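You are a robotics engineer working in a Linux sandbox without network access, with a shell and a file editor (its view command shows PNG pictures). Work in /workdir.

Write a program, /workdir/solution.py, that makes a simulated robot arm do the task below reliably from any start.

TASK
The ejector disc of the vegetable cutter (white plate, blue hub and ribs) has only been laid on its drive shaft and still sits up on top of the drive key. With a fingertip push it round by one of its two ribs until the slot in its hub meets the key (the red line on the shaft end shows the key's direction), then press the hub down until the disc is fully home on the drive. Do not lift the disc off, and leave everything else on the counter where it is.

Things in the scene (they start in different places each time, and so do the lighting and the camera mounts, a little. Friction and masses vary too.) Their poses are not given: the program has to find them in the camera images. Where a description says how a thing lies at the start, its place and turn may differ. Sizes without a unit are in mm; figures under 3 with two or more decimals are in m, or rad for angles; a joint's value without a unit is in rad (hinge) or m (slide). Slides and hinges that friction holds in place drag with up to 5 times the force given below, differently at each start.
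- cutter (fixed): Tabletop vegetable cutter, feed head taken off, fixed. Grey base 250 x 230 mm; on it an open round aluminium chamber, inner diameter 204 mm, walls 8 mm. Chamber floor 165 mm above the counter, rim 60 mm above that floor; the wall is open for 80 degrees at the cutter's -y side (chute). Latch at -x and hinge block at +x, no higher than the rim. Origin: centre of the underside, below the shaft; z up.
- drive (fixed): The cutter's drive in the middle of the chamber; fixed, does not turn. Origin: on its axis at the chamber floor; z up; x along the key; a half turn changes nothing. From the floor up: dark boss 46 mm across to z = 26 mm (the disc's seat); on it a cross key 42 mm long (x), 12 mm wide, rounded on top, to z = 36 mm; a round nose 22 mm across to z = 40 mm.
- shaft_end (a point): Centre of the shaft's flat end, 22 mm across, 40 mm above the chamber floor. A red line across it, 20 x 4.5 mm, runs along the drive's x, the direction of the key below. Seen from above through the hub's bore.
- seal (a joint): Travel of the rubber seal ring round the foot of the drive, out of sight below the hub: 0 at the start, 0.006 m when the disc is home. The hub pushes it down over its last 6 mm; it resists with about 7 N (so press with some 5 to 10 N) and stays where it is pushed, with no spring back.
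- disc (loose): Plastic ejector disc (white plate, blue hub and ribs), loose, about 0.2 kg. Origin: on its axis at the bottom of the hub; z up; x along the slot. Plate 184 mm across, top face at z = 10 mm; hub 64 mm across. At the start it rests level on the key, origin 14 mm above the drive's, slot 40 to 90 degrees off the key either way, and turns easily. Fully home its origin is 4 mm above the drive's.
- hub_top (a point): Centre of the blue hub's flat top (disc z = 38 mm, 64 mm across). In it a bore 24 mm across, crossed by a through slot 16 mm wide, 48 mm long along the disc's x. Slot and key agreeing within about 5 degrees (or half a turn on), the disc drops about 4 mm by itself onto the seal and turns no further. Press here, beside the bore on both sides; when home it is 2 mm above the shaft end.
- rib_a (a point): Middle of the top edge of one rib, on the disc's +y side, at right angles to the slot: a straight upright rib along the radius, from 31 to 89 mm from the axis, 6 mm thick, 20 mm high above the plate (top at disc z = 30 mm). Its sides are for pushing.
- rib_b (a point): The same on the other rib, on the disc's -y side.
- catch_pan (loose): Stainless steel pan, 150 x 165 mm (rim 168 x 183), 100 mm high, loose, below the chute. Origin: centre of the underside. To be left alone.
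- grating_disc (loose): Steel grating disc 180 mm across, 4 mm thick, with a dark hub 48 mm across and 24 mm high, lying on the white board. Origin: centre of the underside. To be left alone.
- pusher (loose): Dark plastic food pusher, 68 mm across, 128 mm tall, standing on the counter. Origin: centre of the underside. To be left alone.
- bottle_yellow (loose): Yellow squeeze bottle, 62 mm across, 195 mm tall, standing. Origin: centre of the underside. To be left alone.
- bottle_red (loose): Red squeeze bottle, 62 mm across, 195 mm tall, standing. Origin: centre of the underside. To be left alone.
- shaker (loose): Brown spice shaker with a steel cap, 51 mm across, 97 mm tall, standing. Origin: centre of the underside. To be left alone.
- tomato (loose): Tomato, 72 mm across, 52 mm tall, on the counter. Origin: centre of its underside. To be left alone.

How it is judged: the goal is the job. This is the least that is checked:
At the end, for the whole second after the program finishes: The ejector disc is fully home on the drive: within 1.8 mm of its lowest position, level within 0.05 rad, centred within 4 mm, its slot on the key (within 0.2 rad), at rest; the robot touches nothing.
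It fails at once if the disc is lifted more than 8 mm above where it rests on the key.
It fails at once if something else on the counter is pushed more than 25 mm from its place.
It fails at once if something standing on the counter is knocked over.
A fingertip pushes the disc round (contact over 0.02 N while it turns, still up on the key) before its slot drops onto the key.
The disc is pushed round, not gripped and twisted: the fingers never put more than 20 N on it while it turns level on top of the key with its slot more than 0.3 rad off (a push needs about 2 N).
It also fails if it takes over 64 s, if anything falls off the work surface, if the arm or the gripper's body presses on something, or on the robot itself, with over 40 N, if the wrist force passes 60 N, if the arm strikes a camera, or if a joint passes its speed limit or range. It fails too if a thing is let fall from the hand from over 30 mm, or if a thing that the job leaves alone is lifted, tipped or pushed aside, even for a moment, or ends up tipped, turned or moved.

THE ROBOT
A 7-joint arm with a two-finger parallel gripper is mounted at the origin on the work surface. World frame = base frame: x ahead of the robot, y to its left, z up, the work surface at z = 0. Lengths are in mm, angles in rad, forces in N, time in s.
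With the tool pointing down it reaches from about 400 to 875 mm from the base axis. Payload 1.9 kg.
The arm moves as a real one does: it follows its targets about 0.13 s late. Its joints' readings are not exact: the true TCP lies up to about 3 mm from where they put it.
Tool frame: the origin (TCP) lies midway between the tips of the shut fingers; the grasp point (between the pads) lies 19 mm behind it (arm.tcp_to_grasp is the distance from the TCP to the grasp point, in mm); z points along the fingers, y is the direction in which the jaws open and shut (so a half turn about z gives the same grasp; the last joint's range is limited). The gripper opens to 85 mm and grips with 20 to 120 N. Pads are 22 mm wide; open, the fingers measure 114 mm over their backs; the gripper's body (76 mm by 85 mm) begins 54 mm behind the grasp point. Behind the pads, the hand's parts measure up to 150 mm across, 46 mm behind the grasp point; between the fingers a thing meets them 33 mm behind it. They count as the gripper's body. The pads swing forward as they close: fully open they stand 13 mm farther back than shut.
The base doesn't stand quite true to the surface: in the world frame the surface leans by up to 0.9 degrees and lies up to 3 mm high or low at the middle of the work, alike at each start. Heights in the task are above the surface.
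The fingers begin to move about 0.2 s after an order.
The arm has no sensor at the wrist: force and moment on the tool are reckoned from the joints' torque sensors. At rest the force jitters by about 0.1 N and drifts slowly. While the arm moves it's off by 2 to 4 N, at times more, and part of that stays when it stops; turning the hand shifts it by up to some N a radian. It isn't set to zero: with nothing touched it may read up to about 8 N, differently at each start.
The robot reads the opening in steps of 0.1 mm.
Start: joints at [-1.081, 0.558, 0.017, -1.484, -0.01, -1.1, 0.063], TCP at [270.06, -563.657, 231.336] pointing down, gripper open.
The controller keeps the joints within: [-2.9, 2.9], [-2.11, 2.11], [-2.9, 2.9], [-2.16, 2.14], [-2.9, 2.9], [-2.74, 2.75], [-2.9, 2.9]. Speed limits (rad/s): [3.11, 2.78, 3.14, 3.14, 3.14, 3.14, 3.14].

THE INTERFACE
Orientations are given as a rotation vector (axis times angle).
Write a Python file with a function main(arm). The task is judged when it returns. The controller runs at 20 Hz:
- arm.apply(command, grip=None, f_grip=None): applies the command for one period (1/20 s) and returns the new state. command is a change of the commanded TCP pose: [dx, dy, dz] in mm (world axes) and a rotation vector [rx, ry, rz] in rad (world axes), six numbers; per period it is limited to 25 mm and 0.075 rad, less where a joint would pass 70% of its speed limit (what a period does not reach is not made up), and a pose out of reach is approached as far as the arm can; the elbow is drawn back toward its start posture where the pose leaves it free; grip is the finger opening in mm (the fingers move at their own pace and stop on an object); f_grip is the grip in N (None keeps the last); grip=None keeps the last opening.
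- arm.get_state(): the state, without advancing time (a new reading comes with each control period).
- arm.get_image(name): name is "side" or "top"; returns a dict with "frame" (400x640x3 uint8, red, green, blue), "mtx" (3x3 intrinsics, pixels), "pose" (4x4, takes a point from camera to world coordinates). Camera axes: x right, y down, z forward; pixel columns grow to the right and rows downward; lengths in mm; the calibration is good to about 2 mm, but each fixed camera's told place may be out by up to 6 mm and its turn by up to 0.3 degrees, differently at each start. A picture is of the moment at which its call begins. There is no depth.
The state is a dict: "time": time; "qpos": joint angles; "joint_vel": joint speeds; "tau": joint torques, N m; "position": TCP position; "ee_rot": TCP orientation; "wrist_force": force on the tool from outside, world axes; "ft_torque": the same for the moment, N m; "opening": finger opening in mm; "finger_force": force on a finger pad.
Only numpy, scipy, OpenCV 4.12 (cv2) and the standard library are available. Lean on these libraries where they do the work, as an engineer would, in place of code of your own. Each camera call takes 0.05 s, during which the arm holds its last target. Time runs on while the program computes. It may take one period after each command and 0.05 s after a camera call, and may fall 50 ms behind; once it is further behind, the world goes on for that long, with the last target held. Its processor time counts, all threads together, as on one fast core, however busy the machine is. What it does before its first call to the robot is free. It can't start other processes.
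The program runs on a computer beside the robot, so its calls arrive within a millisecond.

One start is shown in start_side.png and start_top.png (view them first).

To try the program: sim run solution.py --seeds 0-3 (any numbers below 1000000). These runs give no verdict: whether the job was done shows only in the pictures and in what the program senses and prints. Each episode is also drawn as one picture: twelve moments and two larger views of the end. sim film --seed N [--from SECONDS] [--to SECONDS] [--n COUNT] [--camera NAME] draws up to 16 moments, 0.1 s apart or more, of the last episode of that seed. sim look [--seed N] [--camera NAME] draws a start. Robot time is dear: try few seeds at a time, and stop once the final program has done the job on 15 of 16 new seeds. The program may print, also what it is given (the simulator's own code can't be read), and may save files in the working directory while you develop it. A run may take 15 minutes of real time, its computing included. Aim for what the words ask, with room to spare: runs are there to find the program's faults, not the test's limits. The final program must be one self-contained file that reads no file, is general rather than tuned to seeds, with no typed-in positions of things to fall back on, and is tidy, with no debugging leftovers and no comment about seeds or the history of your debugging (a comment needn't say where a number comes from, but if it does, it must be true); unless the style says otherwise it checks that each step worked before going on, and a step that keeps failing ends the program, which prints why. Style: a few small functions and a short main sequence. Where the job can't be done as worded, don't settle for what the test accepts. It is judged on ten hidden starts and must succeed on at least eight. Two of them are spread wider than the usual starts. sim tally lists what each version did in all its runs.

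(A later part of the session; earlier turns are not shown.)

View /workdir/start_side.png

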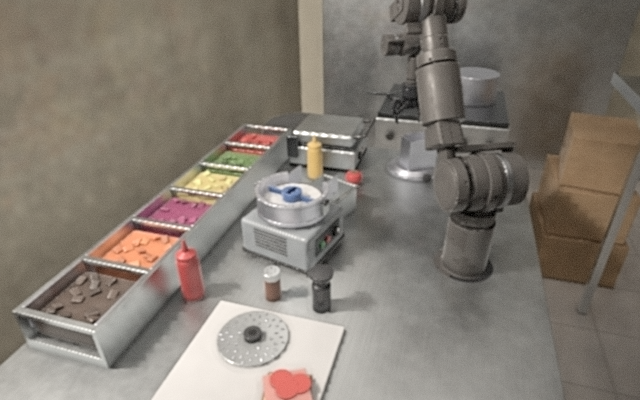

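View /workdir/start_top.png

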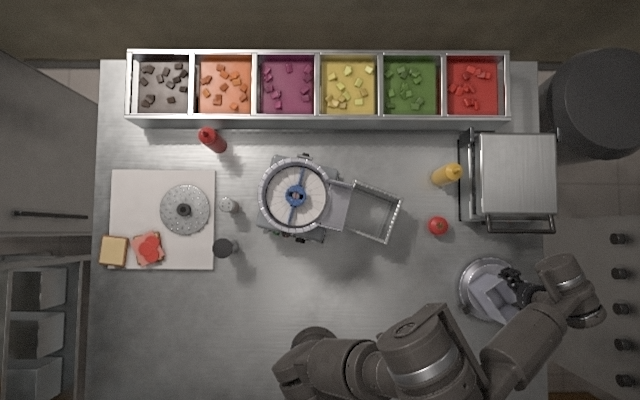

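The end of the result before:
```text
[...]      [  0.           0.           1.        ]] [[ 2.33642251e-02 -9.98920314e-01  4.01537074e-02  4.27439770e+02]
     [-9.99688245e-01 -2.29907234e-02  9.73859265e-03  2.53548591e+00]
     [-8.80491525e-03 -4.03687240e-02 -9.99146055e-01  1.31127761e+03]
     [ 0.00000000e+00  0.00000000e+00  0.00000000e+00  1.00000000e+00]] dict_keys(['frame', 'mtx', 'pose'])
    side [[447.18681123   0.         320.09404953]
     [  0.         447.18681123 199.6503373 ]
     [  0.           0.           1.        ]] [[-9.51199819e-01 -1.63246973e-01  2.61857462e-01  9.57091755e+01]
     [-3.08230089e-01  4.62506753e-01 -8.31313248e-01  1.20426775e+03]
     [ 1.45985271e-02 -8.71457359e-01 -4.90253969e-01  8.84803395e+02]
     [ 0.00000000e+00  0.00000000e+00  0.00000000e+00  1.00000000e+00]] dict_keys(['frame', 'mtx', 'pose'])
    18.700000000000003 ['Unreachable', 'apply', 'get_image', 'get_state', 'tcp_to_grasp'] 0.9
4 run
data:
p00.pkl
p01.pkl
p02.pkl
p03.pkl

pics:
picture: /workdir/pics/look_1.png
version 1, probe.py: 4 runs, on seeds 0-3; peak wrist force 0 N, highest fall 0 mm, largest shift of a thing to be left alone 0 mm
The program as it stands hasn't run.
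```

```bash
cd /workdir; cat > view.py <<'E'
import numpy as np,cv2,pickle,glob
rows=[]
for f in sorted(glob.glob('data/p*.pkl')):
    d=pickle.load(open(f,'rb'))
    r=[]
    for cam in ['top','side']:
        fr=np.array([i['frame'] for i in d[cam]]).astype(np.float32)
        m=fr.mean(0); print(f,cam,fr.std(0).mean())
        b=(m[...,2]-m[...,0]>40)&(m[...,2]-m[...,1]>20)
        y,x=np.nonzero(b); cx,cy=int(np.median(x)),int(np.median(y))
        if cam=='top':
            r.append(cv2.resize(m[cy-48:cy+48,cx-48:cx+48],(384,384),interpolation=cv2.INTER_CUBIC))
            r.append(cv2.resize(fr[0][cy-16:cy+16,cx-16:cx+16],(384,384),interpolation=cv2.INTER_NEAREST))
            r.append(cv2.resize(m[cy-16:cy+16,cx-16:cx+16],(384,384),interpolation=cv2.INTER_NEAREST))
        else:
            r.append(cv2.resize(m[cy-48:cy+48,cx-48:cx+48],(384,384),interpolation=cv2.INTER_CUBIC))
    rows.append(np.hstack(r))
cv2.imwrite('pics/v.png',np.vstack(rows)[...,::-1].clip(0,255).astype(np.uint8))
E
python3 view.py
```

View /workdir/pics/v.png

View /workdir/pics/look_1.png

```text
data/p00.pkl top 1.62143
data/p00.pkl side 2.3626633
data/p01.pkl top 1.6286857
data/p01.pkl side 3.4399583
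data/p02.pkl top 1.7536136
data/p02.pkl side 2.3046215
data/p03.pkl top 1.7898248
data/p03.pkl side 2.4194295
```

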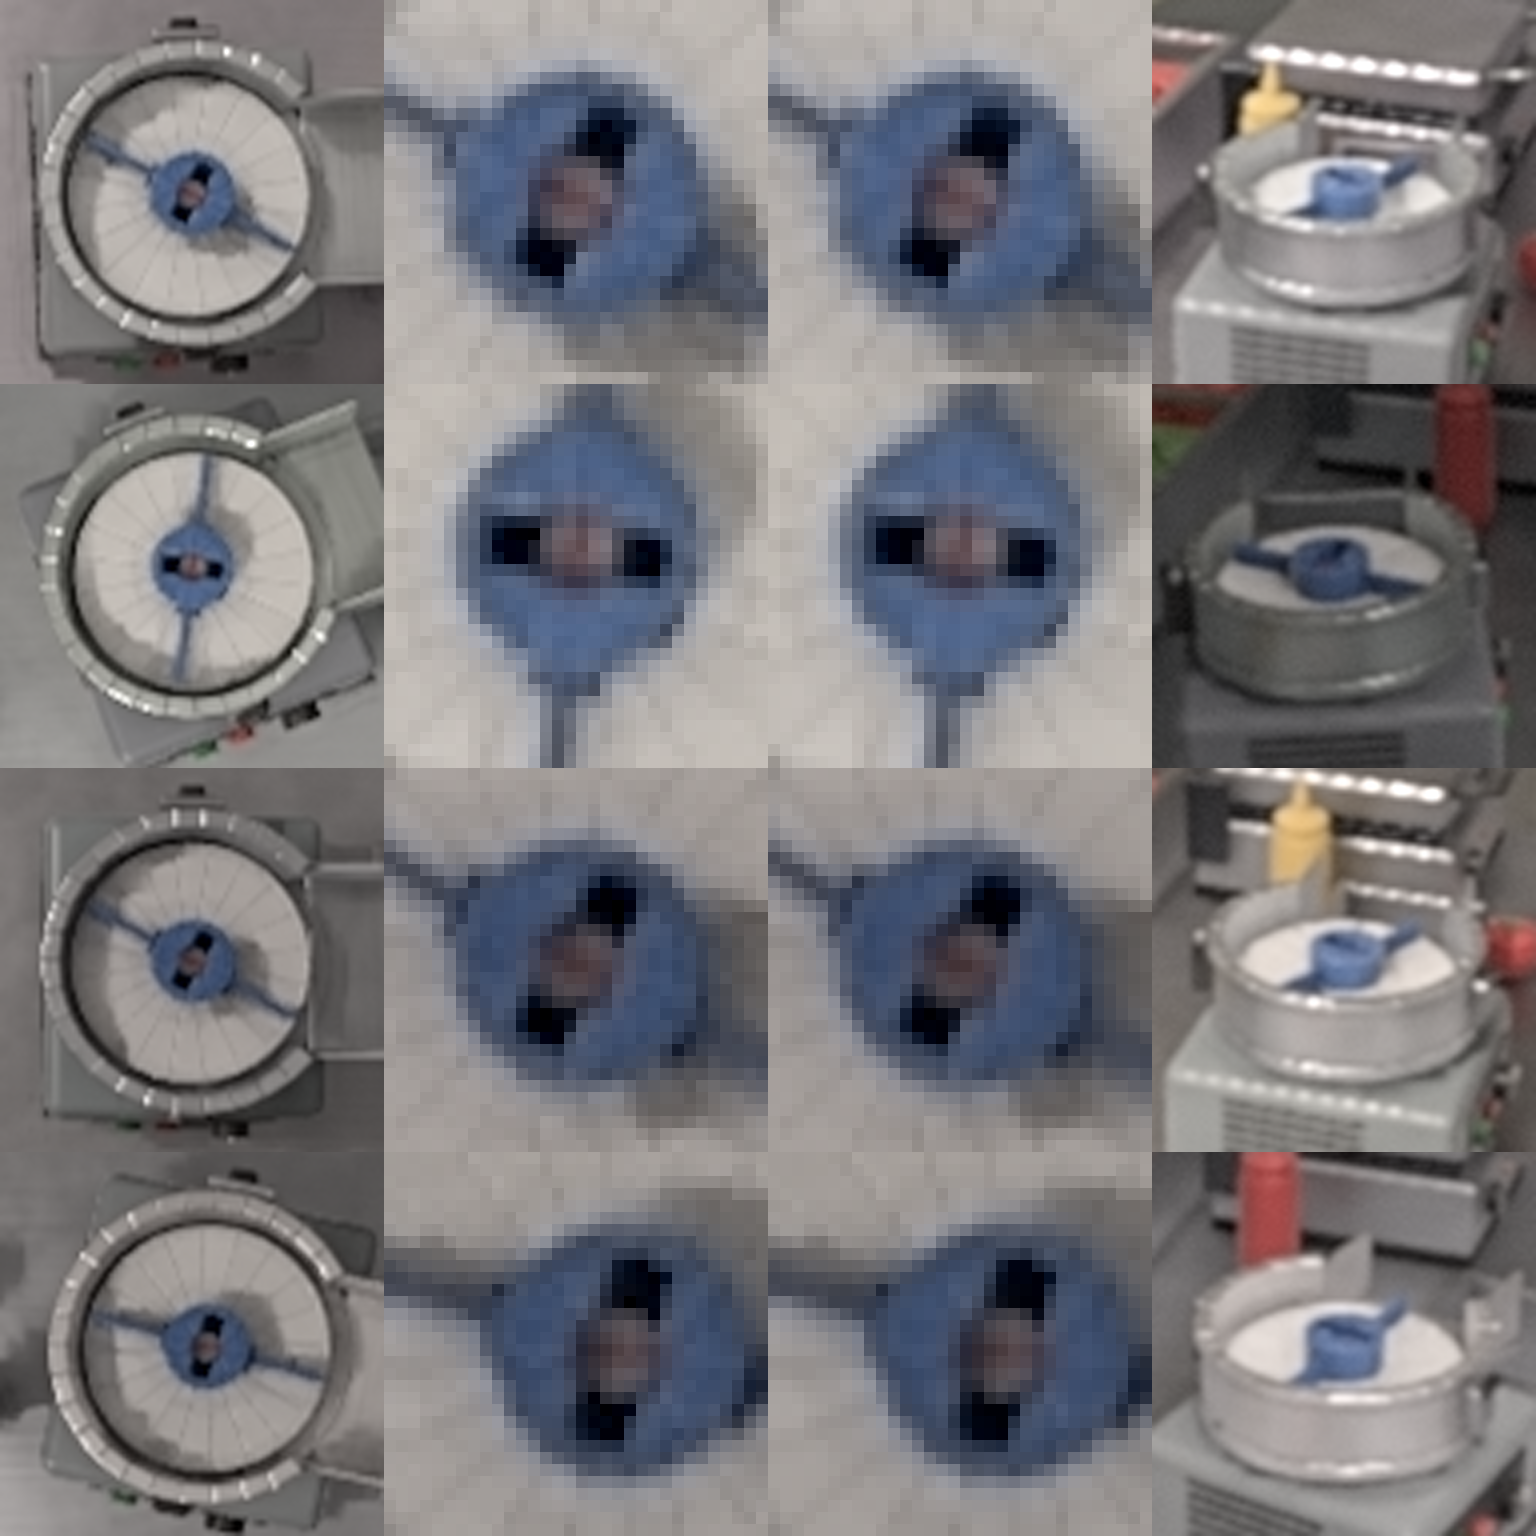

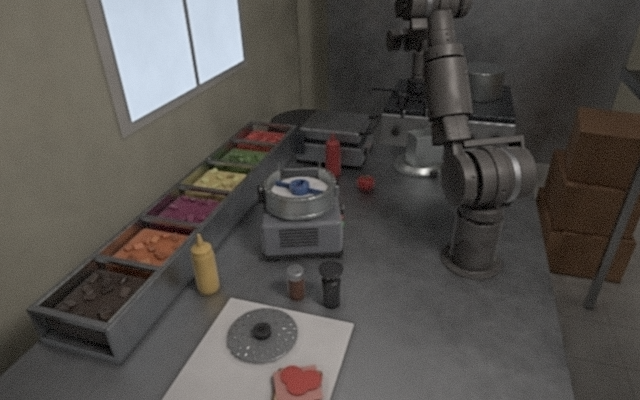

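```bash
cd /workdir; cat > view2.py <<'E'
import numpy as np,cv2,pickle,glob
def proj(c,P):
    T=np.linalg.inv(c['pose']); q=(P@T[:3,:3].T+T[:3,3])@c['mtx'].T; return q[...,:2]/q[...,2:]
def back(c,uv,z):
    d=c['pose'][:3,:3]@np.linalg.solve(c['mtx'],[*uv,1]); o=c['pose'][:3,3]; return o+d*(z-o[2])/d[2]
rows=[]
for f in sorted(glob.glob('data/p*.pkl')):
    d=pickle.load(open(f,'rb'))
    cs={}
    for cam in ['side','top']:
        m=np.array([i['frame'] for i in d[cam]]).astype(np.float32).mean(0)
        bl=(m[...,2]-m[...,0])/(m.sum(-1)+30)
        b=(bl>0.14).astype(np.uint8)
        n,l,st,ce=cv2.connectedComponentsWithStats(b); k=1+st[1:,4].argmax()
        cs[cam]=back(d[cam][0],ce[k],204); print(f,cam,cs[cam],sorted(st[1:,4])[-3:],np.percentile(bl[l==k],[50,90]))
    cx,cy=np.round(ce[k]).astype(int)
    p=m[cy-10:cy+11,cx-10:cx+11]
    y=cv2.cvtColor(p/255,cv2.COLOR_RGB2YCrCb)
    r=[]
    for ch in [p[...,0],p[...,1],y[...,0],y[...,1],y[...,2]]:
        r.append(cv2.resize(cv2.normalize(ch,None,0,255,cv2.NORM_MINMAX),(294,294),interpolation=cv2.INTER_NEAREST))
    rows.append(np.hstack(r))
cv2.imwrite('pics/v.png',np.vstack(rows).astype(np.uint8))
E
python3 view2.py
```

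View /workdir/pics/v.png

```text
data/p00.pkl side [ 516.22108319 -126.1206209   204.        ] [np.int32(11), np.int32(45)] [0.15387596 0.16442333]
data/p00.pkl top [ 522.29130165 -132.69117539  204.        ] [np.int32(60), np.int32(100)] [0.16296086 0.30102734]
data/p01.pkl side [540.29252468  42.19926969 204.        ] [np.int32(110)] [0.15454629 0.17651228]
data/p01.pkl top [532.405002    41.34900406 204.        ] [np.int32(21), np.int32(51), np.int32(69)] [0.1602181  0.26485164]
data/p02.pkl side [473.32591271 -31.48402053 204.        ] [np.int32(18), np.int32(30)] [0.15154559 0.16315399]
data/p02.pkl top [475.92963949 -56.743518   204.        ] [np.int32(64), np.int32(100)] [0.16734086 0.2777451 ]
data/p03.pkl side [443.15395765  69.07224304 204.        ] [np.int32(40), np.int32(55)] [0.15042372 0.1631237 ]
data/p03.pkl top [455.49575013  19.14383711 204.        ] [np.int32(23), np.int32(56), np.int32(87)] [0.16272429 0.25191311]
```

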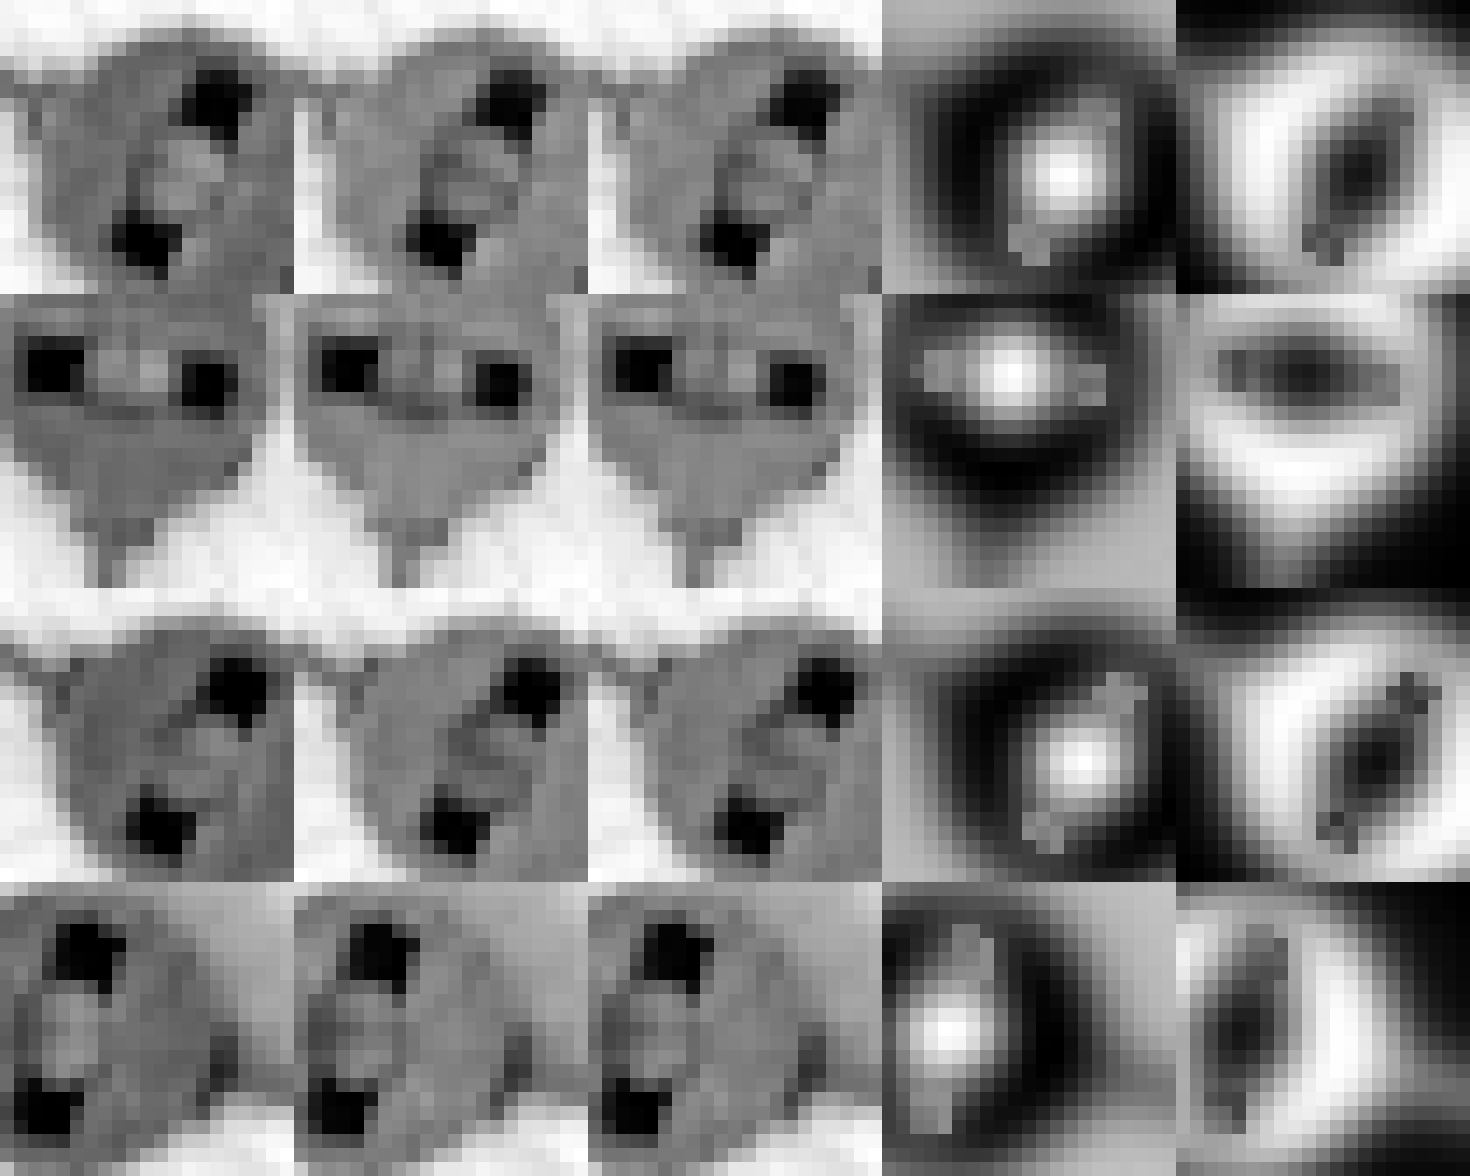

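```bash
cd /workdir; cat > per.py <<'E'
import numpy as np,cv2,pickle,glob
from scipy.optimize import least_squares
from scipy.special import ndtr
def project(cam,p):
    q=(p-cam['pose'][:3,3])@cam['pose'][:3,:3]@cam['mtx'].T
    return q[...,:2]/q[...,2:]
def to_plane(cam,uv,z):
    rays=np.concatenate([uv,np.ones_like(uv[...,:1])],-1)@np.linalg.inv(cam['mtx']).T@cam['pose'][:3,:3].T
    o=cam['pose'][:3,3]
    return o[:2]+rays[...,:2]*(z-o[2])/rays[...,2:]
def local(xy,pose):
    c,s=np.cos(pose[2]),np.sin(pose[2]); d=xy-pose[:2]
    return d[...,0]*c+d[...,1]*s, d[...,1]*c-d[...,0]*s
def band(u,h,b): return ndtr((h-u)/b)-ndtr((-h-u)/b)
def misfit(vals,*cols):
    A=np.column_stack([np.ones_like(vals),*cols]); k=np.linalg.lstsq(A,vals,rcond=None)[0]
    return vals-A@k,k[1:]
def find(cam,Z=205):
    im=cam['frame']; h,w=im.shape[:2]
    xy=to_plane(cam,np.dstack(np.meshgrid(np.arange(w),np.arange(h))).astype(float),Z)
    luma=im@np.float32([.299,.587,.114]); blue=im[...,2]-(im[...,0]+im[...,1])/2
    sc=cv2.GaussianBlur(blue,(0,0),6)-cv2.GaussianBlur(blue,(0,0),18)
    r=np.hypot(xy[...,0],xy[...,1]); sc[(r<300)|(r>850)|(xy[...,0]<200)]=0
    c=xy[np.unravel_index(sc.argmax(),sc.shape)]
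    rr=np.linalg.norm(xy-c,axis=-1); m=rr<85
    P,B,L=xy[m],blue[m],luma[m]; inner=rr[m]<27
    def res(p):
        u,v=local(P,p); r=np.hypot(u,v)
        hub=ndtr((32-r)/4); ribs=band(u,3,5)*(1-hub)
        slot=band(u,24,4)*band(v,8,4); bore=ndtr((12-r)/4)
        a,k=misfit(B,hub,ribs,slot,bore)
        u,v,r=u[inner],v[inner],r[inner]
        ends=band(u,24,1.5)*band(v,8,1.5)*ndtr((r-11)/1.5)
        b,k2=misfit(L[inner],ends,ndtr((11-r)/1.5))
        res.k=k,k2
        return np.r_[a,b]
    p0=min((np.r_[c,t] for t in np.radians(np.arange(0,180,10))),key=lambda p:np.sum(res(p)**2))
    p=least_squares(res,p0,x_scale=[1,1,.02]).x
    e=res(p)
    return p,xy,luma,(sc.max(),res.k,e.std())
def key(p,xy,luma,R=9):
    m=np.linalg.norm(xy-p[:2],axis=-1)<R; P=xy[m];L=luma[m]
    out=[]
    for a in np.radians(np.arange(0,180,2)):
        u,v=local(P,np.r_[p[:2],p[2]+a])
        e,k=misfit(L,band(v,2.25,1.5),u,v,u*u+v*v)
        out.append((np.degrees(a),1-e.var()/L.var(),k[0],e.std()))
    out=np.array(out); ok=out[out[:,2]<0]
    return ok[ok[:,1].argmax()]
if __name__=='__main__':
    import time
    tiles=[]
    for f in sorted(glob.glob('data/p*.pkl')):
        d=pickle.load(open(f,'rb'))
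        cam=dict(d['top'][0]); cam['frame']=np.mean([i['frame'] for i in d['top']],0).astype(np.float32)
        t=time.time(); p,xy,luma,q=find(cam); t=time.time()-t
        k=key(p,xy,luma)
        print(f,p[:2].round(1),np.degrees(p[2]).round(1),q,t,'\n   key',k.round(2),key(p,xy,luma,8).round(2),key(p,xy,luma,10).round(2))
        g=np.dstack(np.meshgrid(np.arange(-190,190)/7,np.arange(190,-190,-1)/7)); c,s=np.cos(p[2]),np.sin(p[2])
        W=np.dstack([p[0]+g[...,0]*c-g[...,1]*s,p[1]+g[...,0]*s+g[...,1]*c,np.full(g.shape[:2],205.)])
        uv=project(cam,W).astype(np.float32); T=cv2.remap(luma,uv,None,cv2.INTER_CUBIC)
        mid=T[150:230,150:230].mean(); T=cv2.cvtColor(((T-mid)*4+128).clip(0,255).astype(np.uint8),cv2.COLOR_GRAY2BGR)
        cv2.circle(T,(190,190),77,(0,255,0)); a=np.radians(k[0])
        for sg in(1,-1): cv2.line(T,(int(190+sg*90*np.cos(a)),int(190-sg*90*np.sin(a))),(int(190+sg*150*np.cos(a)),int(190-sg*150*np.sin(a))),(0,0,255),2)
        tiles.append(T)
    cv2.imwrite('pics/v.png',np.hstack(tiles))
E
python3 per.py
```

View /workdir/pics/v.png

```text
data/p00.pkl [ 516.  -141.4] 153.1 (np.float32(20.813093), (array([ 52.04892503,  55.67567516, -30.63628149, -18.47264704]), array([-78.16094781, -12.86710301])), np.float64(4.091164461277089)) 0.19889092445373535 
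   key [ 88.     0.85 -27.45   4.88] [ 92.     0.92 -25.22   3.64] [ 94.     0.66 -21.5    7.5 ]
data/p01.pkl [546.8  44.7] 81.7 (np.float32(22.027245), (array([ 53.65819794,  55.29996486, -29.04127961, -18.66073872]), array([-76.55098661, -13.75334535])), np.float64(4.360481586156181)) 0.19673490524291992 
   key [ 90.     0.88 -34.1    5.72] [ 90.     0.9  -40.28   4.86] [ 92.     0.89 -34.15   5.68]
data/p02.pkl [469.6 -66.9] 152.2 (np.float32(17.530128), (array([ 45.28983446,  49.12703413, -28.77222197, -15.08430872]), array([-66.16464768, -13.23627067])), np.float64(3.3605867615756324)) 0.17151880264282227 
   key [ 86.     0.67 -17.59   5.17] [ 92.     0.89 -19.12   2.84] [ 78.     0.66 -14.84   5.39]
data/p03.pkl [454.3  35.6] 164.4 (np.float32(17.629929), (array([ 43.84606377,  47.38724142, -27.86009047, -13.53151573]), array([-67.43907352,  -8.96470561])), np.float64(3.1329981208034727)) 0.18621611595153809 
   key [102.     0.88 -27.98   3.94] [104.     0.94 -24.37   2.88] [104.     0.87 -23.02   4.6 ]
```

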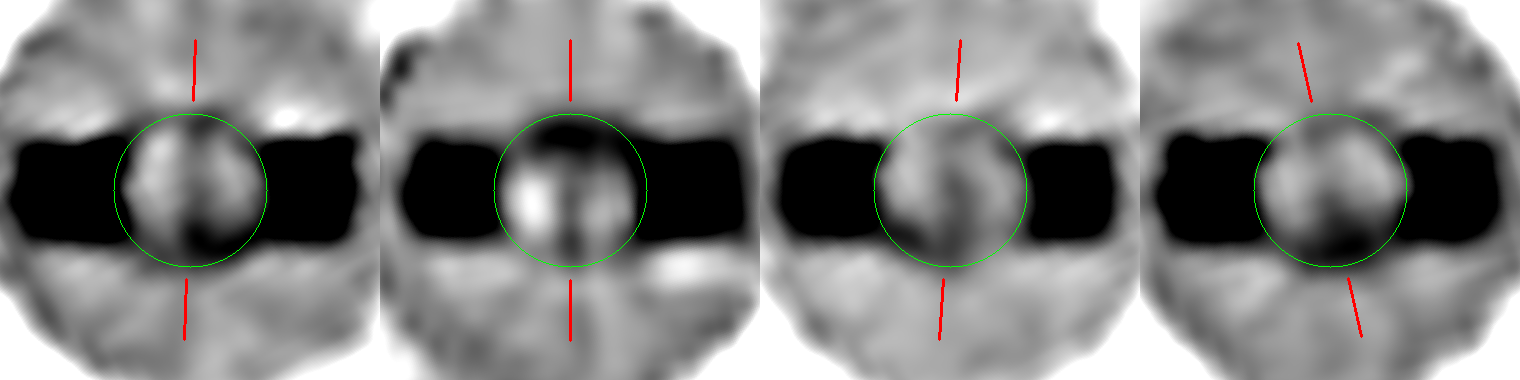

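```bash
cd /workdir; cat > exp1.py <<'E'
import numpy as np, pickle, os, cv2
from scipy.spatial.transform import Rotation as Rot
exec(open('per.py').read().split("if __name__")[0])
DT=.05
LOG={'s':[],'im':[],'mark':[]}
def step(arm,d=(0,0,0),r=(0,0,0),grip=None):
    s=arm.apply(np.r_[d,r],grip); LOG['s'].append(s); return s
def mark(arm,n): LOG['mark'].append((n,len(LOG['s']))); s=arm.get_state(); print(n,round(s['time'],2),s['position'].round(1),s['wrist_force'].round(1),s['qpos'].round(2),s['opening'])
def hold(arm,t,grip=None):
    for _ in range(round(t/DT)): s=step(arm,grip=grip)
    return s
def wrap(a,p=2*np.pi): return (a+p/2)%p-p/2
def down(y): return Rot.from_euler('xz',[np.pi,y])
def yaw_of(s):
    x=Rot.from_rotvec(s['ee_rot']).apply([1,0,0]); b=np.arctan2(s['position'][1],s['position'][0])
    return b+wrap(np.arctan2(x[1],x[0])-b)
def move(arm,pos,yaw=None,grip=None,speed=250):
    for k in range(2):
        s=arm.get_state(); y0=yaw_of(s); yaw=y0 if yaw is None else yaw
        d=pos-s['position']; r=(down(y0)*Rot.from_rotvec(s['ee_rot']).inv()).as_rotvec()+[0,0,yaw-y0]
        if k and np.linalg.norm(d)<.7: break
        n=int(max(np.linalg.norm(d)/speed,np.linalg.norm(r)/.9)/DT)+4
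        for w in np.diff((1-np.cos(np.linspace(0,np.pi,n+1)))/2): step(arm,d*w,r*w,grip)
        hold(arm,.3)
def look(arm,n=12):
    o={}
    for nm,k in(('top',n),('side',4)):
        ims=[arm.get_image(nm) for _ in range(k)]
        cam=dict(ims[0]); cam['frame']=np.mean([i['frame'] for i in ims],0,dtype=np.float32); o[nm]=cam
    LOG['im'].append(o)
    p,xy,luma,q=find(o['top']); print('disc',p[:2].round(1),np.degrees(p[2]).round(1),'key',key(p,xy,luma).round(2)); return p
def press(arm,F,depth,v=8):
    for _ in range(8): s=step(arm,(0,0,-v*DT))
    base=np.mean([x['wrist_force'] for x in LOG['s'][-3:]],0)
    for _ in range(int(depth/v/DT)):
        s=step(arm,(0,0,-v*DT))
        if s['wrist_force'][2]-base[2]>F: break
    return s['position'][2]
def main(arm):
    try: run(arm)
    finally: pickle.dump(LOG,open('data/r%02d.pkl'%len([f for f in os.listdir('data') if f[0]=='r']),'wb'))
def run(arm):
    p=look(arm); c=p[:2]; b=np.arctan2(c[1],c[0])
    near=lambda y:b+wrap(y-b,np.pi)
    s=arm.get_state(); move(arm,np.r_[s['position'][:2],300],grip=32)
    move(arm,np.r_[c,300],near(p[2])); move(arm,np.r_[c,232]); mark(arm,'touch')
    z=press(arm,5,25); mark(arm,'touched'); move(arm,np.r_[c,255],grip=32)
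    R=64; sg=1
    rib=b+wrap(p[2]+np.pi/2+sg*np.pi/4-b,np.pi)-sg*np.pi/4
    a=rib-sg*.45; at=lambda a:c+R*np.array([np.cos(a),np.sin(a)])
    move(arm,np.r_[at(a),255],a,grip=0); move(arm,np.r_[at(a),z-18],speed=80); mark(arm,'push')
    da=sg*12/R*DT; F=[]
    for i in range(int(3/abs(da))):
        s=step(arm,np.r_[at(a+da)-at(a),0],(0,0,da)); a+=da
        F.append(s['wrist_force'][:2])
        if i>25:
            f=-(F[-1]-np.median(F[-25:-10],0))@(sg*np.array([-np.sin(a),np.cos(a)]))
            if f>7: break
    mark(arm,'stop'); print('turned',np.degrees(a-rib))
    for i in range(8): step(arm,np.r_[at(a-3*da)-at(a),0],(0,0,-3*da)); a-=3*da
    hold(arm,.3); move(arm,np.r_[at(a),300])
    move(arm,np.r_[Rot.from_euler('z',-.6).apply([*c*520/np.linalg.norm(c),0])[:2],300],b-.6,grip=32); mark(arm,'look')
    p2=look(arm); print('TRUE key rel',np.degrees(p2[2]-p[2])%180)
    move(arm,np.r_[c,300],near(p2[2])); move(arm,np.r_[c,z+8]); mark(arm,'press')
    z2=press(arm,18,25); mark(arm,'pressed'); print('depth',z-z2)
    move(arm,np.r_[c,300])
    move(arm,np.r_[Rot.from_euler('z',-.6).apply([*c*520/np.linalg.norm(c),0])[:2],300],b-.6); look(arm)
E
cat > plot.py <<'E'
import pickle,sys,numpy as np
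import matplotlib; matplotlib.use('Agg'); import matplotlib.pyplot as plt
E
python3 plot.py; sim run exp1.py --seeds 0
```

```text
seed 0: ran (43.28 s, 0.53 s of it while the program computed)
  peaks (forces smoothed over 0.04 s; joint_speed as a share of its limit): {'wrist_N': 29.37, 'joint_speed': 0.56}
  printed:
    disc [454.3  35.6] 164.4 key [102.     0.88 -27.98   3.94]
    touch 6.8 [451.8  34.9 230.3] [-4.9  2.2 -4. ] [ 0.1   0.26  0.06 -1.96 -0.02 -0.92  0.44] 32.04600000000001
    touched 8.45 [452.9  35.2 218.7] [-5.1  2.9  6.7] [ 0.17  0.29 -0.02 -1.96  0.01 -0.89  0.41] 32.04600000000001
    push 13.9 [412.1 -12.7 201. ] [ 6.6 -4.3 -2.9] [ 0.33  0.33 -0.35 -2.01  0.15 -0.83  2.19] 0.0
    stop 26.4 [518.6  36.2 201.2] [-6.4 -9.3 -3.3] [ 0.11  0.41  0.04 -1.83 -0.02 -0.91  0.12] -0.0
    turned 108.50388245289903
    look 30.6 [ 453.4 -257.3  298.8] [-3.2  2.4 -2.8] [-0.33  0.36 -0.16 -1.64  0.07 -1.15  0.01] 32.04600000000001
    disc [454.   35.9] 96.6 key [166.     0.53 -12.71   4.07]
    TRUE key rel 112.22296749766963
    press 34.8 [454.   35.2 225.7] [ 3.9  1.3 -1.8] [ 0.26  0.31 -0.14 -1.92  0.06 -0.92  1.55] 32.04600000000001
    pressed 37.15 [454.   35.3 208.6] [-1.3  4.2 25.9] [ 0.26  0.34 -0.13 -1.94  0.06 -0.87  1.54] 32.04600000000001
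    depth 10.06466467139947
    disc [769.6 295.1] 74.0 key [24.    0.97 -0.9   0.36]
seed 0 drawn, picture: /workdir/pics/film_5_0.png
1 run
Traceback (most recent call last):
  File "/workdir/plot.py", line 2, in <module>
    import matplotlib; matplotlib.use('Agg'); import matplotlib.pyplot as plt
    ^^^^^^^^^^^^^^^^^
ModuleNotFoundError: No module named 'matplotlib'
```

View /workdir/pics/film_5_0.png

```bash
cd /workdir; cat > plot.py <<'E'
import pickle,sys,numpy as np,cv2
L=pickle.load(open(sys.argv[1],'rb')); S=L['s']
t=np.array([s['time'] for s in S]); F=np.array([s['wrist_force'] for s in S]); P=np.array([s['position'] for s in S])
W,H=1600,700; im=np.full((H,W,3),255,np.uint8)
X=lambda t:(t/S[-1]['time']*(W-20)+10); Y=lambda f:H*.6-f*14
for f in range(-20,31,5): cv2.line(im,(0,int(Y(f))),(W,int(Y(f))),(220,)*3); cv2.putText(im,str(f),(0,int(Y(f))),0,.4,(0,0,0))
for k,c in enumerate([(0,0,255),(0,160,0),(255,0,0)]): cv2.polylines(im,[np.c_[X(t),Y(F[:,k])].astype(np.int32)],False,c)
for n,i in L['mark']:
    x=int(X(t[i-1])); cv2.line(im,(x,0),(x,H),(150,)*3); cv2.putText(im,n,(x,15),0,.5,(0,0,0))
cv2.imwrite('pics/plot.png',im)
for n,i in L['mark']:
    if n in sys.argv[2:]:
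        print(n)
        for j in range(i-30,i+8): print('  %.2f'%t[j],P[j].round(2),F[j].round(1),S[j]['ft_torque'].round(2),round(S[j]['opening'],1),round(S[j]['finger_force'],1))
E
python3 plot.py data/r00.pkl touched stop pressed
```

View /workdir/pics/plot.png

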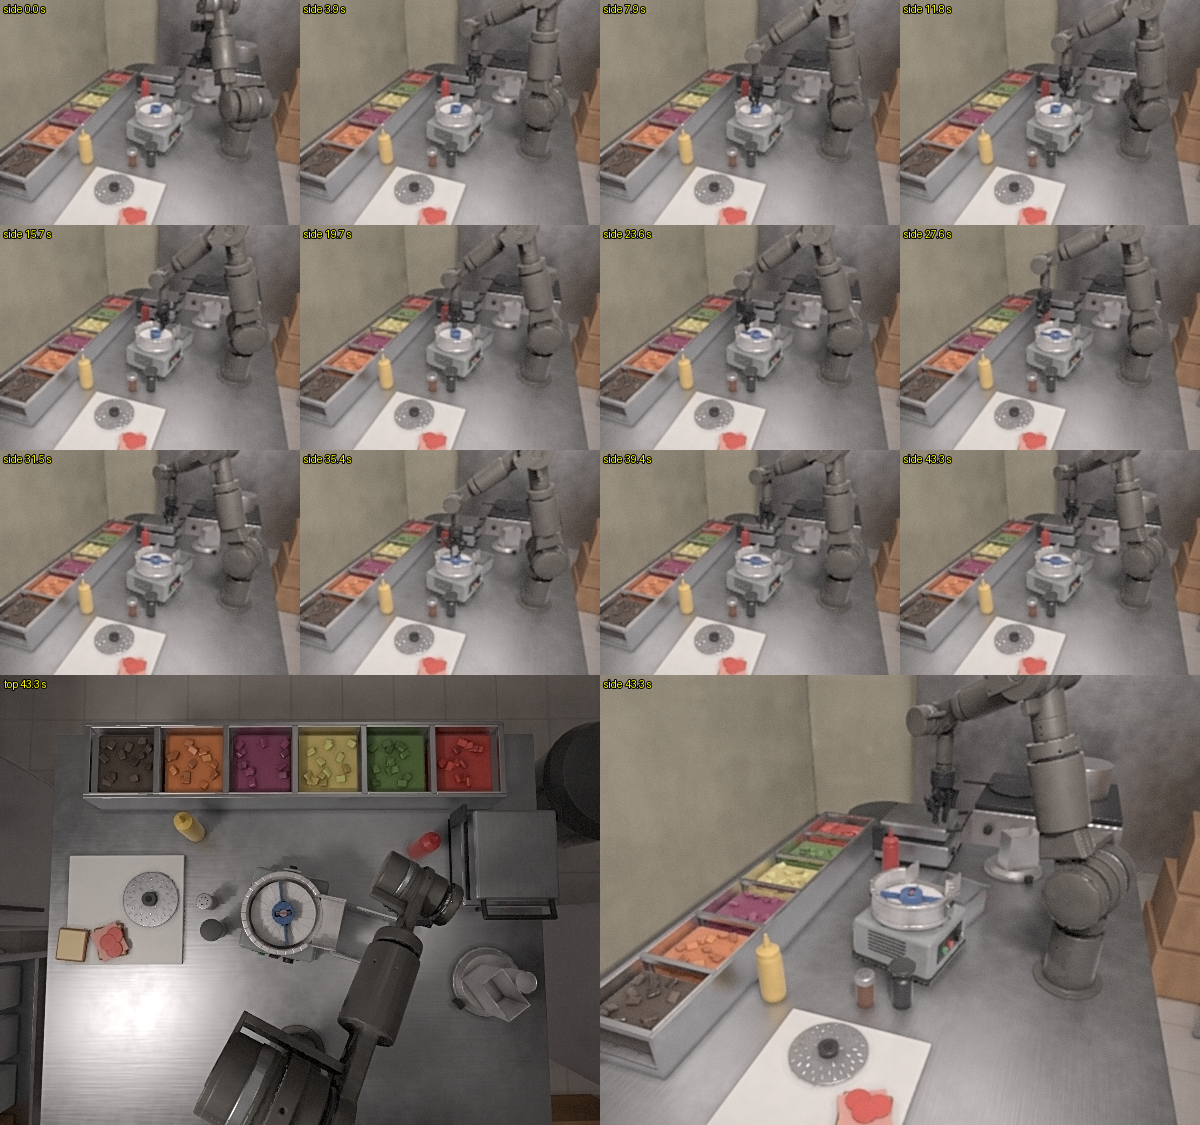

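```text
touched
  7.00 [450.8   34.81 229.02] [-5.1  2.4 -4. ] [0.23 0.98 0.26] 32.0 0.0
  7.05 [450.67  34.81 228.56] [-5.2  2.  -4. ] [0.18 0.98 0.26] 32.0 0.0
  7.10 [450.57  34.81 228.08] [-5.4  2.4 -3.8] [0.24 1.01 0.27] 32.0 0.0
  7.15 [450.49  34.8  227.61] [-5.4  2.3 -3.7] [0.26 1.01 0.27] 32.0 0.0
  7.20 [450.42  34.8  227.15] [-5.2  2.7 -3.8] [0.31 0.98 0.28] 32.0 0.0
  7.25 [450.36  34.8  226.71] [-5.1  2.4 -4. ] [0.26 0.94 0.26] 32.0 0.0
  7.30 [450.3   34.8  226.29] [-5.   2.2 -3.9] [0.2  0.95 0.26] 32.0 0.0
  7.35 [450.26  34.8  225.87] [-5.   2.2 -3.8] [0.2  0.98 0.26] 32.0 0.0
  7.40 [450.23  34.8  225.47] [-5.4  1.9 -4.1] [0.18 0.98 0.26] 32.0 0.0
  7.45 [450.85  34.9  225.43] [-4.9  1.6 -4.2] [0.09 0.96 0.24] 32.0 0.0
  7.50 [451.58  35.   225.41] [-4.8  1.8 -4.1] [0.17 0.93 0.26] 32.0 0.0
  7.55 [451.96  35.07 225.23] [-4.9  2.1 -4.1] [0.2  0.94 0.26] 32.0 0.0
  7.60 [452.13  35.1  224.93] [-4.7  2.1 -4.2] [0.19 0.91 0.23] 32.0 0.0
  7.65 [452.22  35.12 224.59] [-4.6  2.1 -4.2] [0.19 0.89 0.23] 32.0 0.0
  7.70 [452.3   35.13 224.24] [-4.6  2.2 -4.2] [0.2  0.88 0.24] 32.0 0.0
  7.75 [452.38  35.14 223.88] [-4.5  2.3 -4.4] [0.22 0.87 0.24] 32.0 0.0
  7.80 [452.44  35.14 223.51] [-4.4  2.5 -4.3] [0.24 0.86 0.25] 32.0 0.0
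  7.85 [452.49  35.16 223.13] [-4.3  2.3 -4.1] [0.23 0.83 0.23] 32.0 0.0
  7.90 [452.52  35.16 222.75] [-4.3  2.4 -4. ] [0.25 0.82 0.23] 32.0 0.0
  7.95 [452.55  35.17 222.37] [-4.3  2.3 -4.1] [0.22 0.84 0.24] 32.0 0.0
  8.00 [452.57  35.17 221.98] [-4.3  2.3 -3.9] [0.22 0.84 0.22] 32.0 0.0
  8.05 [452.59  35.17 221.59] [-4.   2.5 -4. ] [0.25 0.79 0.24] 32.0 0.0
  8.10 [452.62  35.18 221.21] [-3.9  2.6 -3.8] [0.26 0.78 0.22] 32.0 0.0
  8.15 [452.66  35.18 220.83] [-4.1  2.5 -3.8] [0.26 0.78 0.23] 32.0 0.0
  8.20 [452.69  35.19 220.44] [-4.   2.3 -3.7] [0.24 0.78 0.21] 32.0 0.0
  8.25 [452.73  35.19 220.07] [-4.3  2.1 -3.5] [0.22 0.83 0.22] 32.0 0.0
  8.30 [452.77  35.2  219.69] [-4.3  2.2 -3.5] [0.23 0.82 0.23] 32.0 0.0
  8.35 [452.82  35.21 219.32] [-4.4  1.9 -3.3] [0.2  0.83 0.22] 32.0 0.0
  8.40 [452.87  35.21 218.95] [-4.6  2.  -3.3] [0.23 0.87 0.25] 32.0 0.0
  8.45 [452.94  35.2  218.67] [-5.1  2.9  6.7] [0.39 1.01 0.24] 32.0 4.9
  8.50 [453.    35.19 218.56] [-5.9  3.5 13.4] [0.48 1.19 0.21] 32.0 8.4
  8.55 [453.24  35.21 218.74] [-6.1  1.9 -0.5] [0.16 1.16 0.25] 32.0 1.5
  8.60 [453.87  35.33 219.55] [-4.1  1.7 -4.8] [0.11 0.84 0.22] 32.0 0.0
  8.65 [453.09  35.26 222.64] [-5.   1.5 -5.4] [0.11 0.93 0.23] 32.0 0.0
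  8.70 [453.1   35.31 228.75] [-5.4  1.6 -5.1] [0.1  1.   0.26] 32.0 0.0
  8.75 [454.02  35.47 236.52] [-4.5  1.9 -4.9] [0.11 0.89 0.22] 32.0 0.0
  8.80 [455.03  35.63 243.77] [-4.3  1.4 -4.1] [0.04 0.88 0.22] 32.0 0.0
  8.85 [455.52  35.67 248.9 ] [-4.9  1.7 -3.6] [0.1  0.97 0.25] 32.0 0.0
stop
  24.95 [516.49  19.99 201.13] [-6.7 -0.1 -3.6] [-0.15  1.25  0.28] 0.0 0.0
  25.00 [516.63  20.54 201.13] [-6.4 -1.  -3.7] [-0.35  1.17  0.26] -0.0 0.3
  25.05 [516.74  21.03 201.13] [-6.5 -1.3 -3.8] [-0.38  1.2   0.27] -0.0 0.3
  25.10 [516.87  21.59 201.13] [-6.7 -1.1 -4.1] [-0.35  1.24  0.28] -0.0 0.3
  25.15 [517.    22.19 201.13] [-6.3 -1.  -4.3] [-0.35  1.18  0.27] -0.0 0.3
  25.20 [517.12  22.8  201.12] [-6.8 -0.9 -4.5] [-0.36  1.27  0.29] -0.0 0.3
  25.25 [517.24  23.41 201.12] [-6.7 -1.5 -4.3] [-0.42  1.27  0.27] -0.0 0.3
  25.30 [517.35  24.03 201.12] [-7.1 -1.1 -4.2] [-0.38  1.3   0.32] -0.0 0.3
  25.35 [517.46  24.63 201.12] [-7.  -0.9 -4.4] [-0.35  1.27  0.29] -0.0 0.3
  25.40 [517.56  25.24 201.13] [-6.2 -1.6 -4.1] [-0.43  1.16  0.26] -0.0 0.3
  25.45 [517.66  25.84 201.13] [-6.3 -1.3 -4.1] [-0.42  1.15  0.27] -0.0 0.4
  25.50 [517.75  26.42 201.13] [-6.7 -1.4 -3.6] [-0.42  1.19  0.28] -0.0 0.3
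  25.55 [517.83  27.01 201.13] [-7.  -1.9 -3.3] [-0.46  1.26  0.29] -0.0 0.3
  25.60 [517.91  27.61 201.13] [-6.5 -2.  -3.5] [-0.49  1.17  0.26] -0.0 0.3
  25.65 [517.98  28.22 201.13] [-6.5 -1.9 -3.4] [-0.48  1.17  0.27] -0.0 0.3
  25.70 [518.05  28.82 201.13] [-6.7 -2.2 -2.8] [-0.5   1.18  0.28] -0.0 0.3
  25.75 [518.11  29.42 201.13] [-6.8 -2.  -2.5] [-0.46  1.21  0.29] -0.0 0.3
  25.80 [518.17  30.03 201.13] [-6.9 -2.1 -2.5] [-0.47  1.21  0.3 ] -0.0 0.3
  25.85 [518.22  30.63 201.13] [-7.1 -2.1 -2.6] [-0.47  1.26  0.32] -0.0 0.3
  25.90 [518.26  31.23 201.13] [-7.1 -2.2 -2.8] [-0.54  1.24  0.29] -0.0 0.3
  25.95 [518.3   31.83 201.13] [-6.8 -2.6 -2.1] [-0.56  1.18  0.3 ] -0.0 0.3
  26.00 [518.33  32.43 201.13] [-6.8 -2.4 -1.7] [-0.49  1.19  0.29] -0.0 0.3
  26.05 [518.36  33.03 201.13] [-6.7 -2.3 -1.5] [-0.46  1.16  0.29] -0.0 0.4
  26.10 [518.41  33.62 201.14] [-6.4 -2.6 -1.6] [-0.52  1.09  0.29] -0.0 0.4
  26.15 [518.47  34.16 201.15] [-6.4 -3.6 -2.2] [-0.71  1.12  0.29] -0.0 0.7
  26.20 [518.51  34.63 201.17] [-6.6 -4.6 -2.4] [-0.93  1.13  0.3 ] -0.0 1.1
  26.25 [518.54  35.05 201.18] [-6.4 -5.4 -2.6] [-1.08  1.11  0.34] -0.0 1.5
  26.30 [518.56  35.45 201.19] [-6.2 -6.5 -3.4] [-1.33  1.08  0.34] -0.0 2.1
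  26.35 [518.59  35.82 201.22] [-6.1 -8.  -3.3] [-1.59  1.05  0.35] -0.0 2.7
  26.40 [518.62  36.17 201.24] [-6.4 -9.3 -3.3] [-1.85  1.09  0.4 ] -0.0 3.3
  26.45 [518.64  36.49 201.28] [ -6.2 -11.1  -3.4] [-2.16  1.05  0.4 ] -0.0 4.0
  26.50 [518.62  37.   201.33] [ -6.6 -14.9  -3.3] [-2.88  1.09  0.43] -0.0 5.8
  26.55 [518.61  37.36 201.28] [ -8.  -15.   -3.1] [-2.91  1.38  0.45] -0.0 5.9
  26.60 [518.76  36.65 201.22] [-9.7 -5.6 -3.4] [-1.17  1.7   0.37] -0.0 1.2
  26.65 [518.99  35.58 201.19] [-8.5 -2.9 -3.9] [-0.68  1.52  0.36] -0.0 0.2
  26.70 [519.03  34.48 201.12] [-8.1 -1.4 -3.8] [-0.44  1.44  0.34] -0.0 0.0
  26.75 [518.98  32.88 201.09] [-6.8 -1.8 -3.9] [-0.48  1.24  0.29] 0.0 0.0
  26.80 [518.82  31.1  201.06] [-6.5 -1.5 -3.5] [-0.38  1.17  0.27] 0.0 0.0
pressed
  35.70 [453.93  35.55 219.24] [ 3.7  0.8 -2.3] [ 0.17 -0.55  0.06] 32.0 0.0
  35.75 [453.93  35.53 218.85] [ 3.6  0.7 -2.4] [ 0.14 -0.52  0.05] 32.0 0.0
  35.80 [453.93  35.52 218.45] [ 3.3  0.6 -2.3] [ 0.12 -0.46  0.05] 32.0 0.0
  35.85 [453.93  35.51 218.05] [ 3.   0.6 -2.2] [ 0.12 -0.4   0.04] 32.0 0.0
  35.90 [453.94  35.49 217.65] [ 3.1  0.6 -1.9] [ 0.11 -0.45  0.06] 32.0 0.0
  35.95 [453.94  35.48 217.25] [ 3.2  0.7 -1.8] [ 0.14 -0.46  0.06] 32.0 0.0
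  36.00 [453.95  35.46 216.86] [ 3.2  0.6 -1.5] [ 0.14 -0.47  0.06] 32.0 0.0
  36.05 [453.95  35.44 216.46] [ 3.4  0.5 -1.4] [ 0.11 -0.52  0.05] 32.0 0.0
  36.10 [453.95  35.43 216.06] [ 3.5  0.6 -1.3] [ 0.12 -0.53  0.07] 32.0 0.0
  36.15 [453.95  35.41 215.67] [ 3.5  0.7 -1.4] [ 0.14 -0.56  0.07] 32.0 0.0
  36.20 [453.96  35.4  215.27] [ 3.8  0.7 -1.3] [ 0.16 -0.59  0.07] 32.0 0.0
  36.25 [453.96  35.38 214.87] [ 3.9  0.9 -1.5] [ 0.17 -0.6   0.08] 32.0 0.0
  36.30 [453.93  35.34 214.65] [2.9 1.3 7.9] [ 0.22 -0.27  0.06] 32.0 4.7
  36.35 [454.01  35.33 214.5 ] [1.  1.2 7.8] [0.24 0.15 0.06] 32.0 4.7
  36.40 [454.06  35.32 214.34] [0.1 1.3 7.7] [0.22 0.34 0.06] 32.0 4.7
  36.45 [454.    35.3  213.97] [1.1 1.6 7.9] [0.31 0.13 0.05] 32.0 4.8
  36.50 [453.98  35.3  213.46] [1.5 1.9 7.7] [0.34 0.06 0.06] 32.0 4.8
  36.55 [453.98  35.3  213.04] [1.7 1.9 8. ] [0.33 0.03 0.05] 32.0 4.8
  36.60 [453.98  35.3  212.64] [1.4 2.1 8.2] [0.38 0.07 0.04] 32.0 4.9
  36.65 [453.98  35.29 212.25] [1.  2.2 8. ] [0.38 0.14 0.04] 32.0 4.9
  36.70 [453.98  35.29 211.85] [1.  2.3 8.3] [0.43 0.13 0.05] 32.0 4.9
  36.75 [453.98  35.28 211.45] [0.8 2.3 8. ] [0.43 0.17 0.03] 32.0 5.0
  36.80 [453.98  35.27 211.06] [0.9 2.4 8.4] [0.43 0.16 0.04] 32.0 5.0
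  36.85 [453.98  35.27 210.66] [1.1 2.6 8.7] [0.46 0.11 0.02] 32.0 5.0
  36.90 [453.98  35.26 210.27] [1.3 2.7 8.6] [0.5  0.07 0.03] 32.0 5.0
  36.95 [453.98  35.26 209.87] [1.3 3.  8.7] [0.54 0.09 0.04] 32.0 5.1
  37.00 [453.98  35.25 209.47] [1.2 3.  8.5] [0.55 0.11 0.03] 32.0 5.1
  37.05 [453.98  35.26 209.08] [1.2 2.9 8.3] [0.54 0.12 0.  ] 32.0 5.1
  37.10 [453.98  35.25 208.69] [ 0.7  3.6 12.9] [0.68 0.22 0.02] 32.0 7.6
  37.15 [454.02  35.27 208.6 ] [-1.3  4.2 25.9] [0.78 0.66 0.  ] 32.0 13.8
  37.20 [454.02  35.27 208.59] [-1.5  4.4 27.4] [ 0.82  0.67 -0.01] 32.0 14.5
  37.25 [454.02  35.27 208.59] [-1.5  4.3 27.3] [ 0.81  0.69 -0.  ] 32.0 14.5
  37.30 [453.96  35.27 208.62] [ 2.4  4.1 22.1] [ 0.77 -0.08 -0.01] 32.0 12.0
  37.35 [451.93  35.07 209.32] [ 6.3  0.5 -2.9] [ 0.14 -0.81  0.08] 32.0 0.0
  37.40 [447.9   34.92 213.03] [ 3.8  0.7 -4.8] [ 0.18 -0.64  0.09] 32.0 0.0
  37.45 [446.86  35.34 220.96] [ 4.8  0.4 -4.3] [ 0.11 -0.75  0.06] 32.0 0.0
  37.50 [447.33  36.06 231.94] [ 4.8  0.3 -4.4] [ 0.11 -0.66  0.05] 32.0 0.0
  37.55 [448.14  36.11 244.49] [ 4.3  0.7 -4.1] [ 0.17 -0.57  0.07] 32.0 0.0
```

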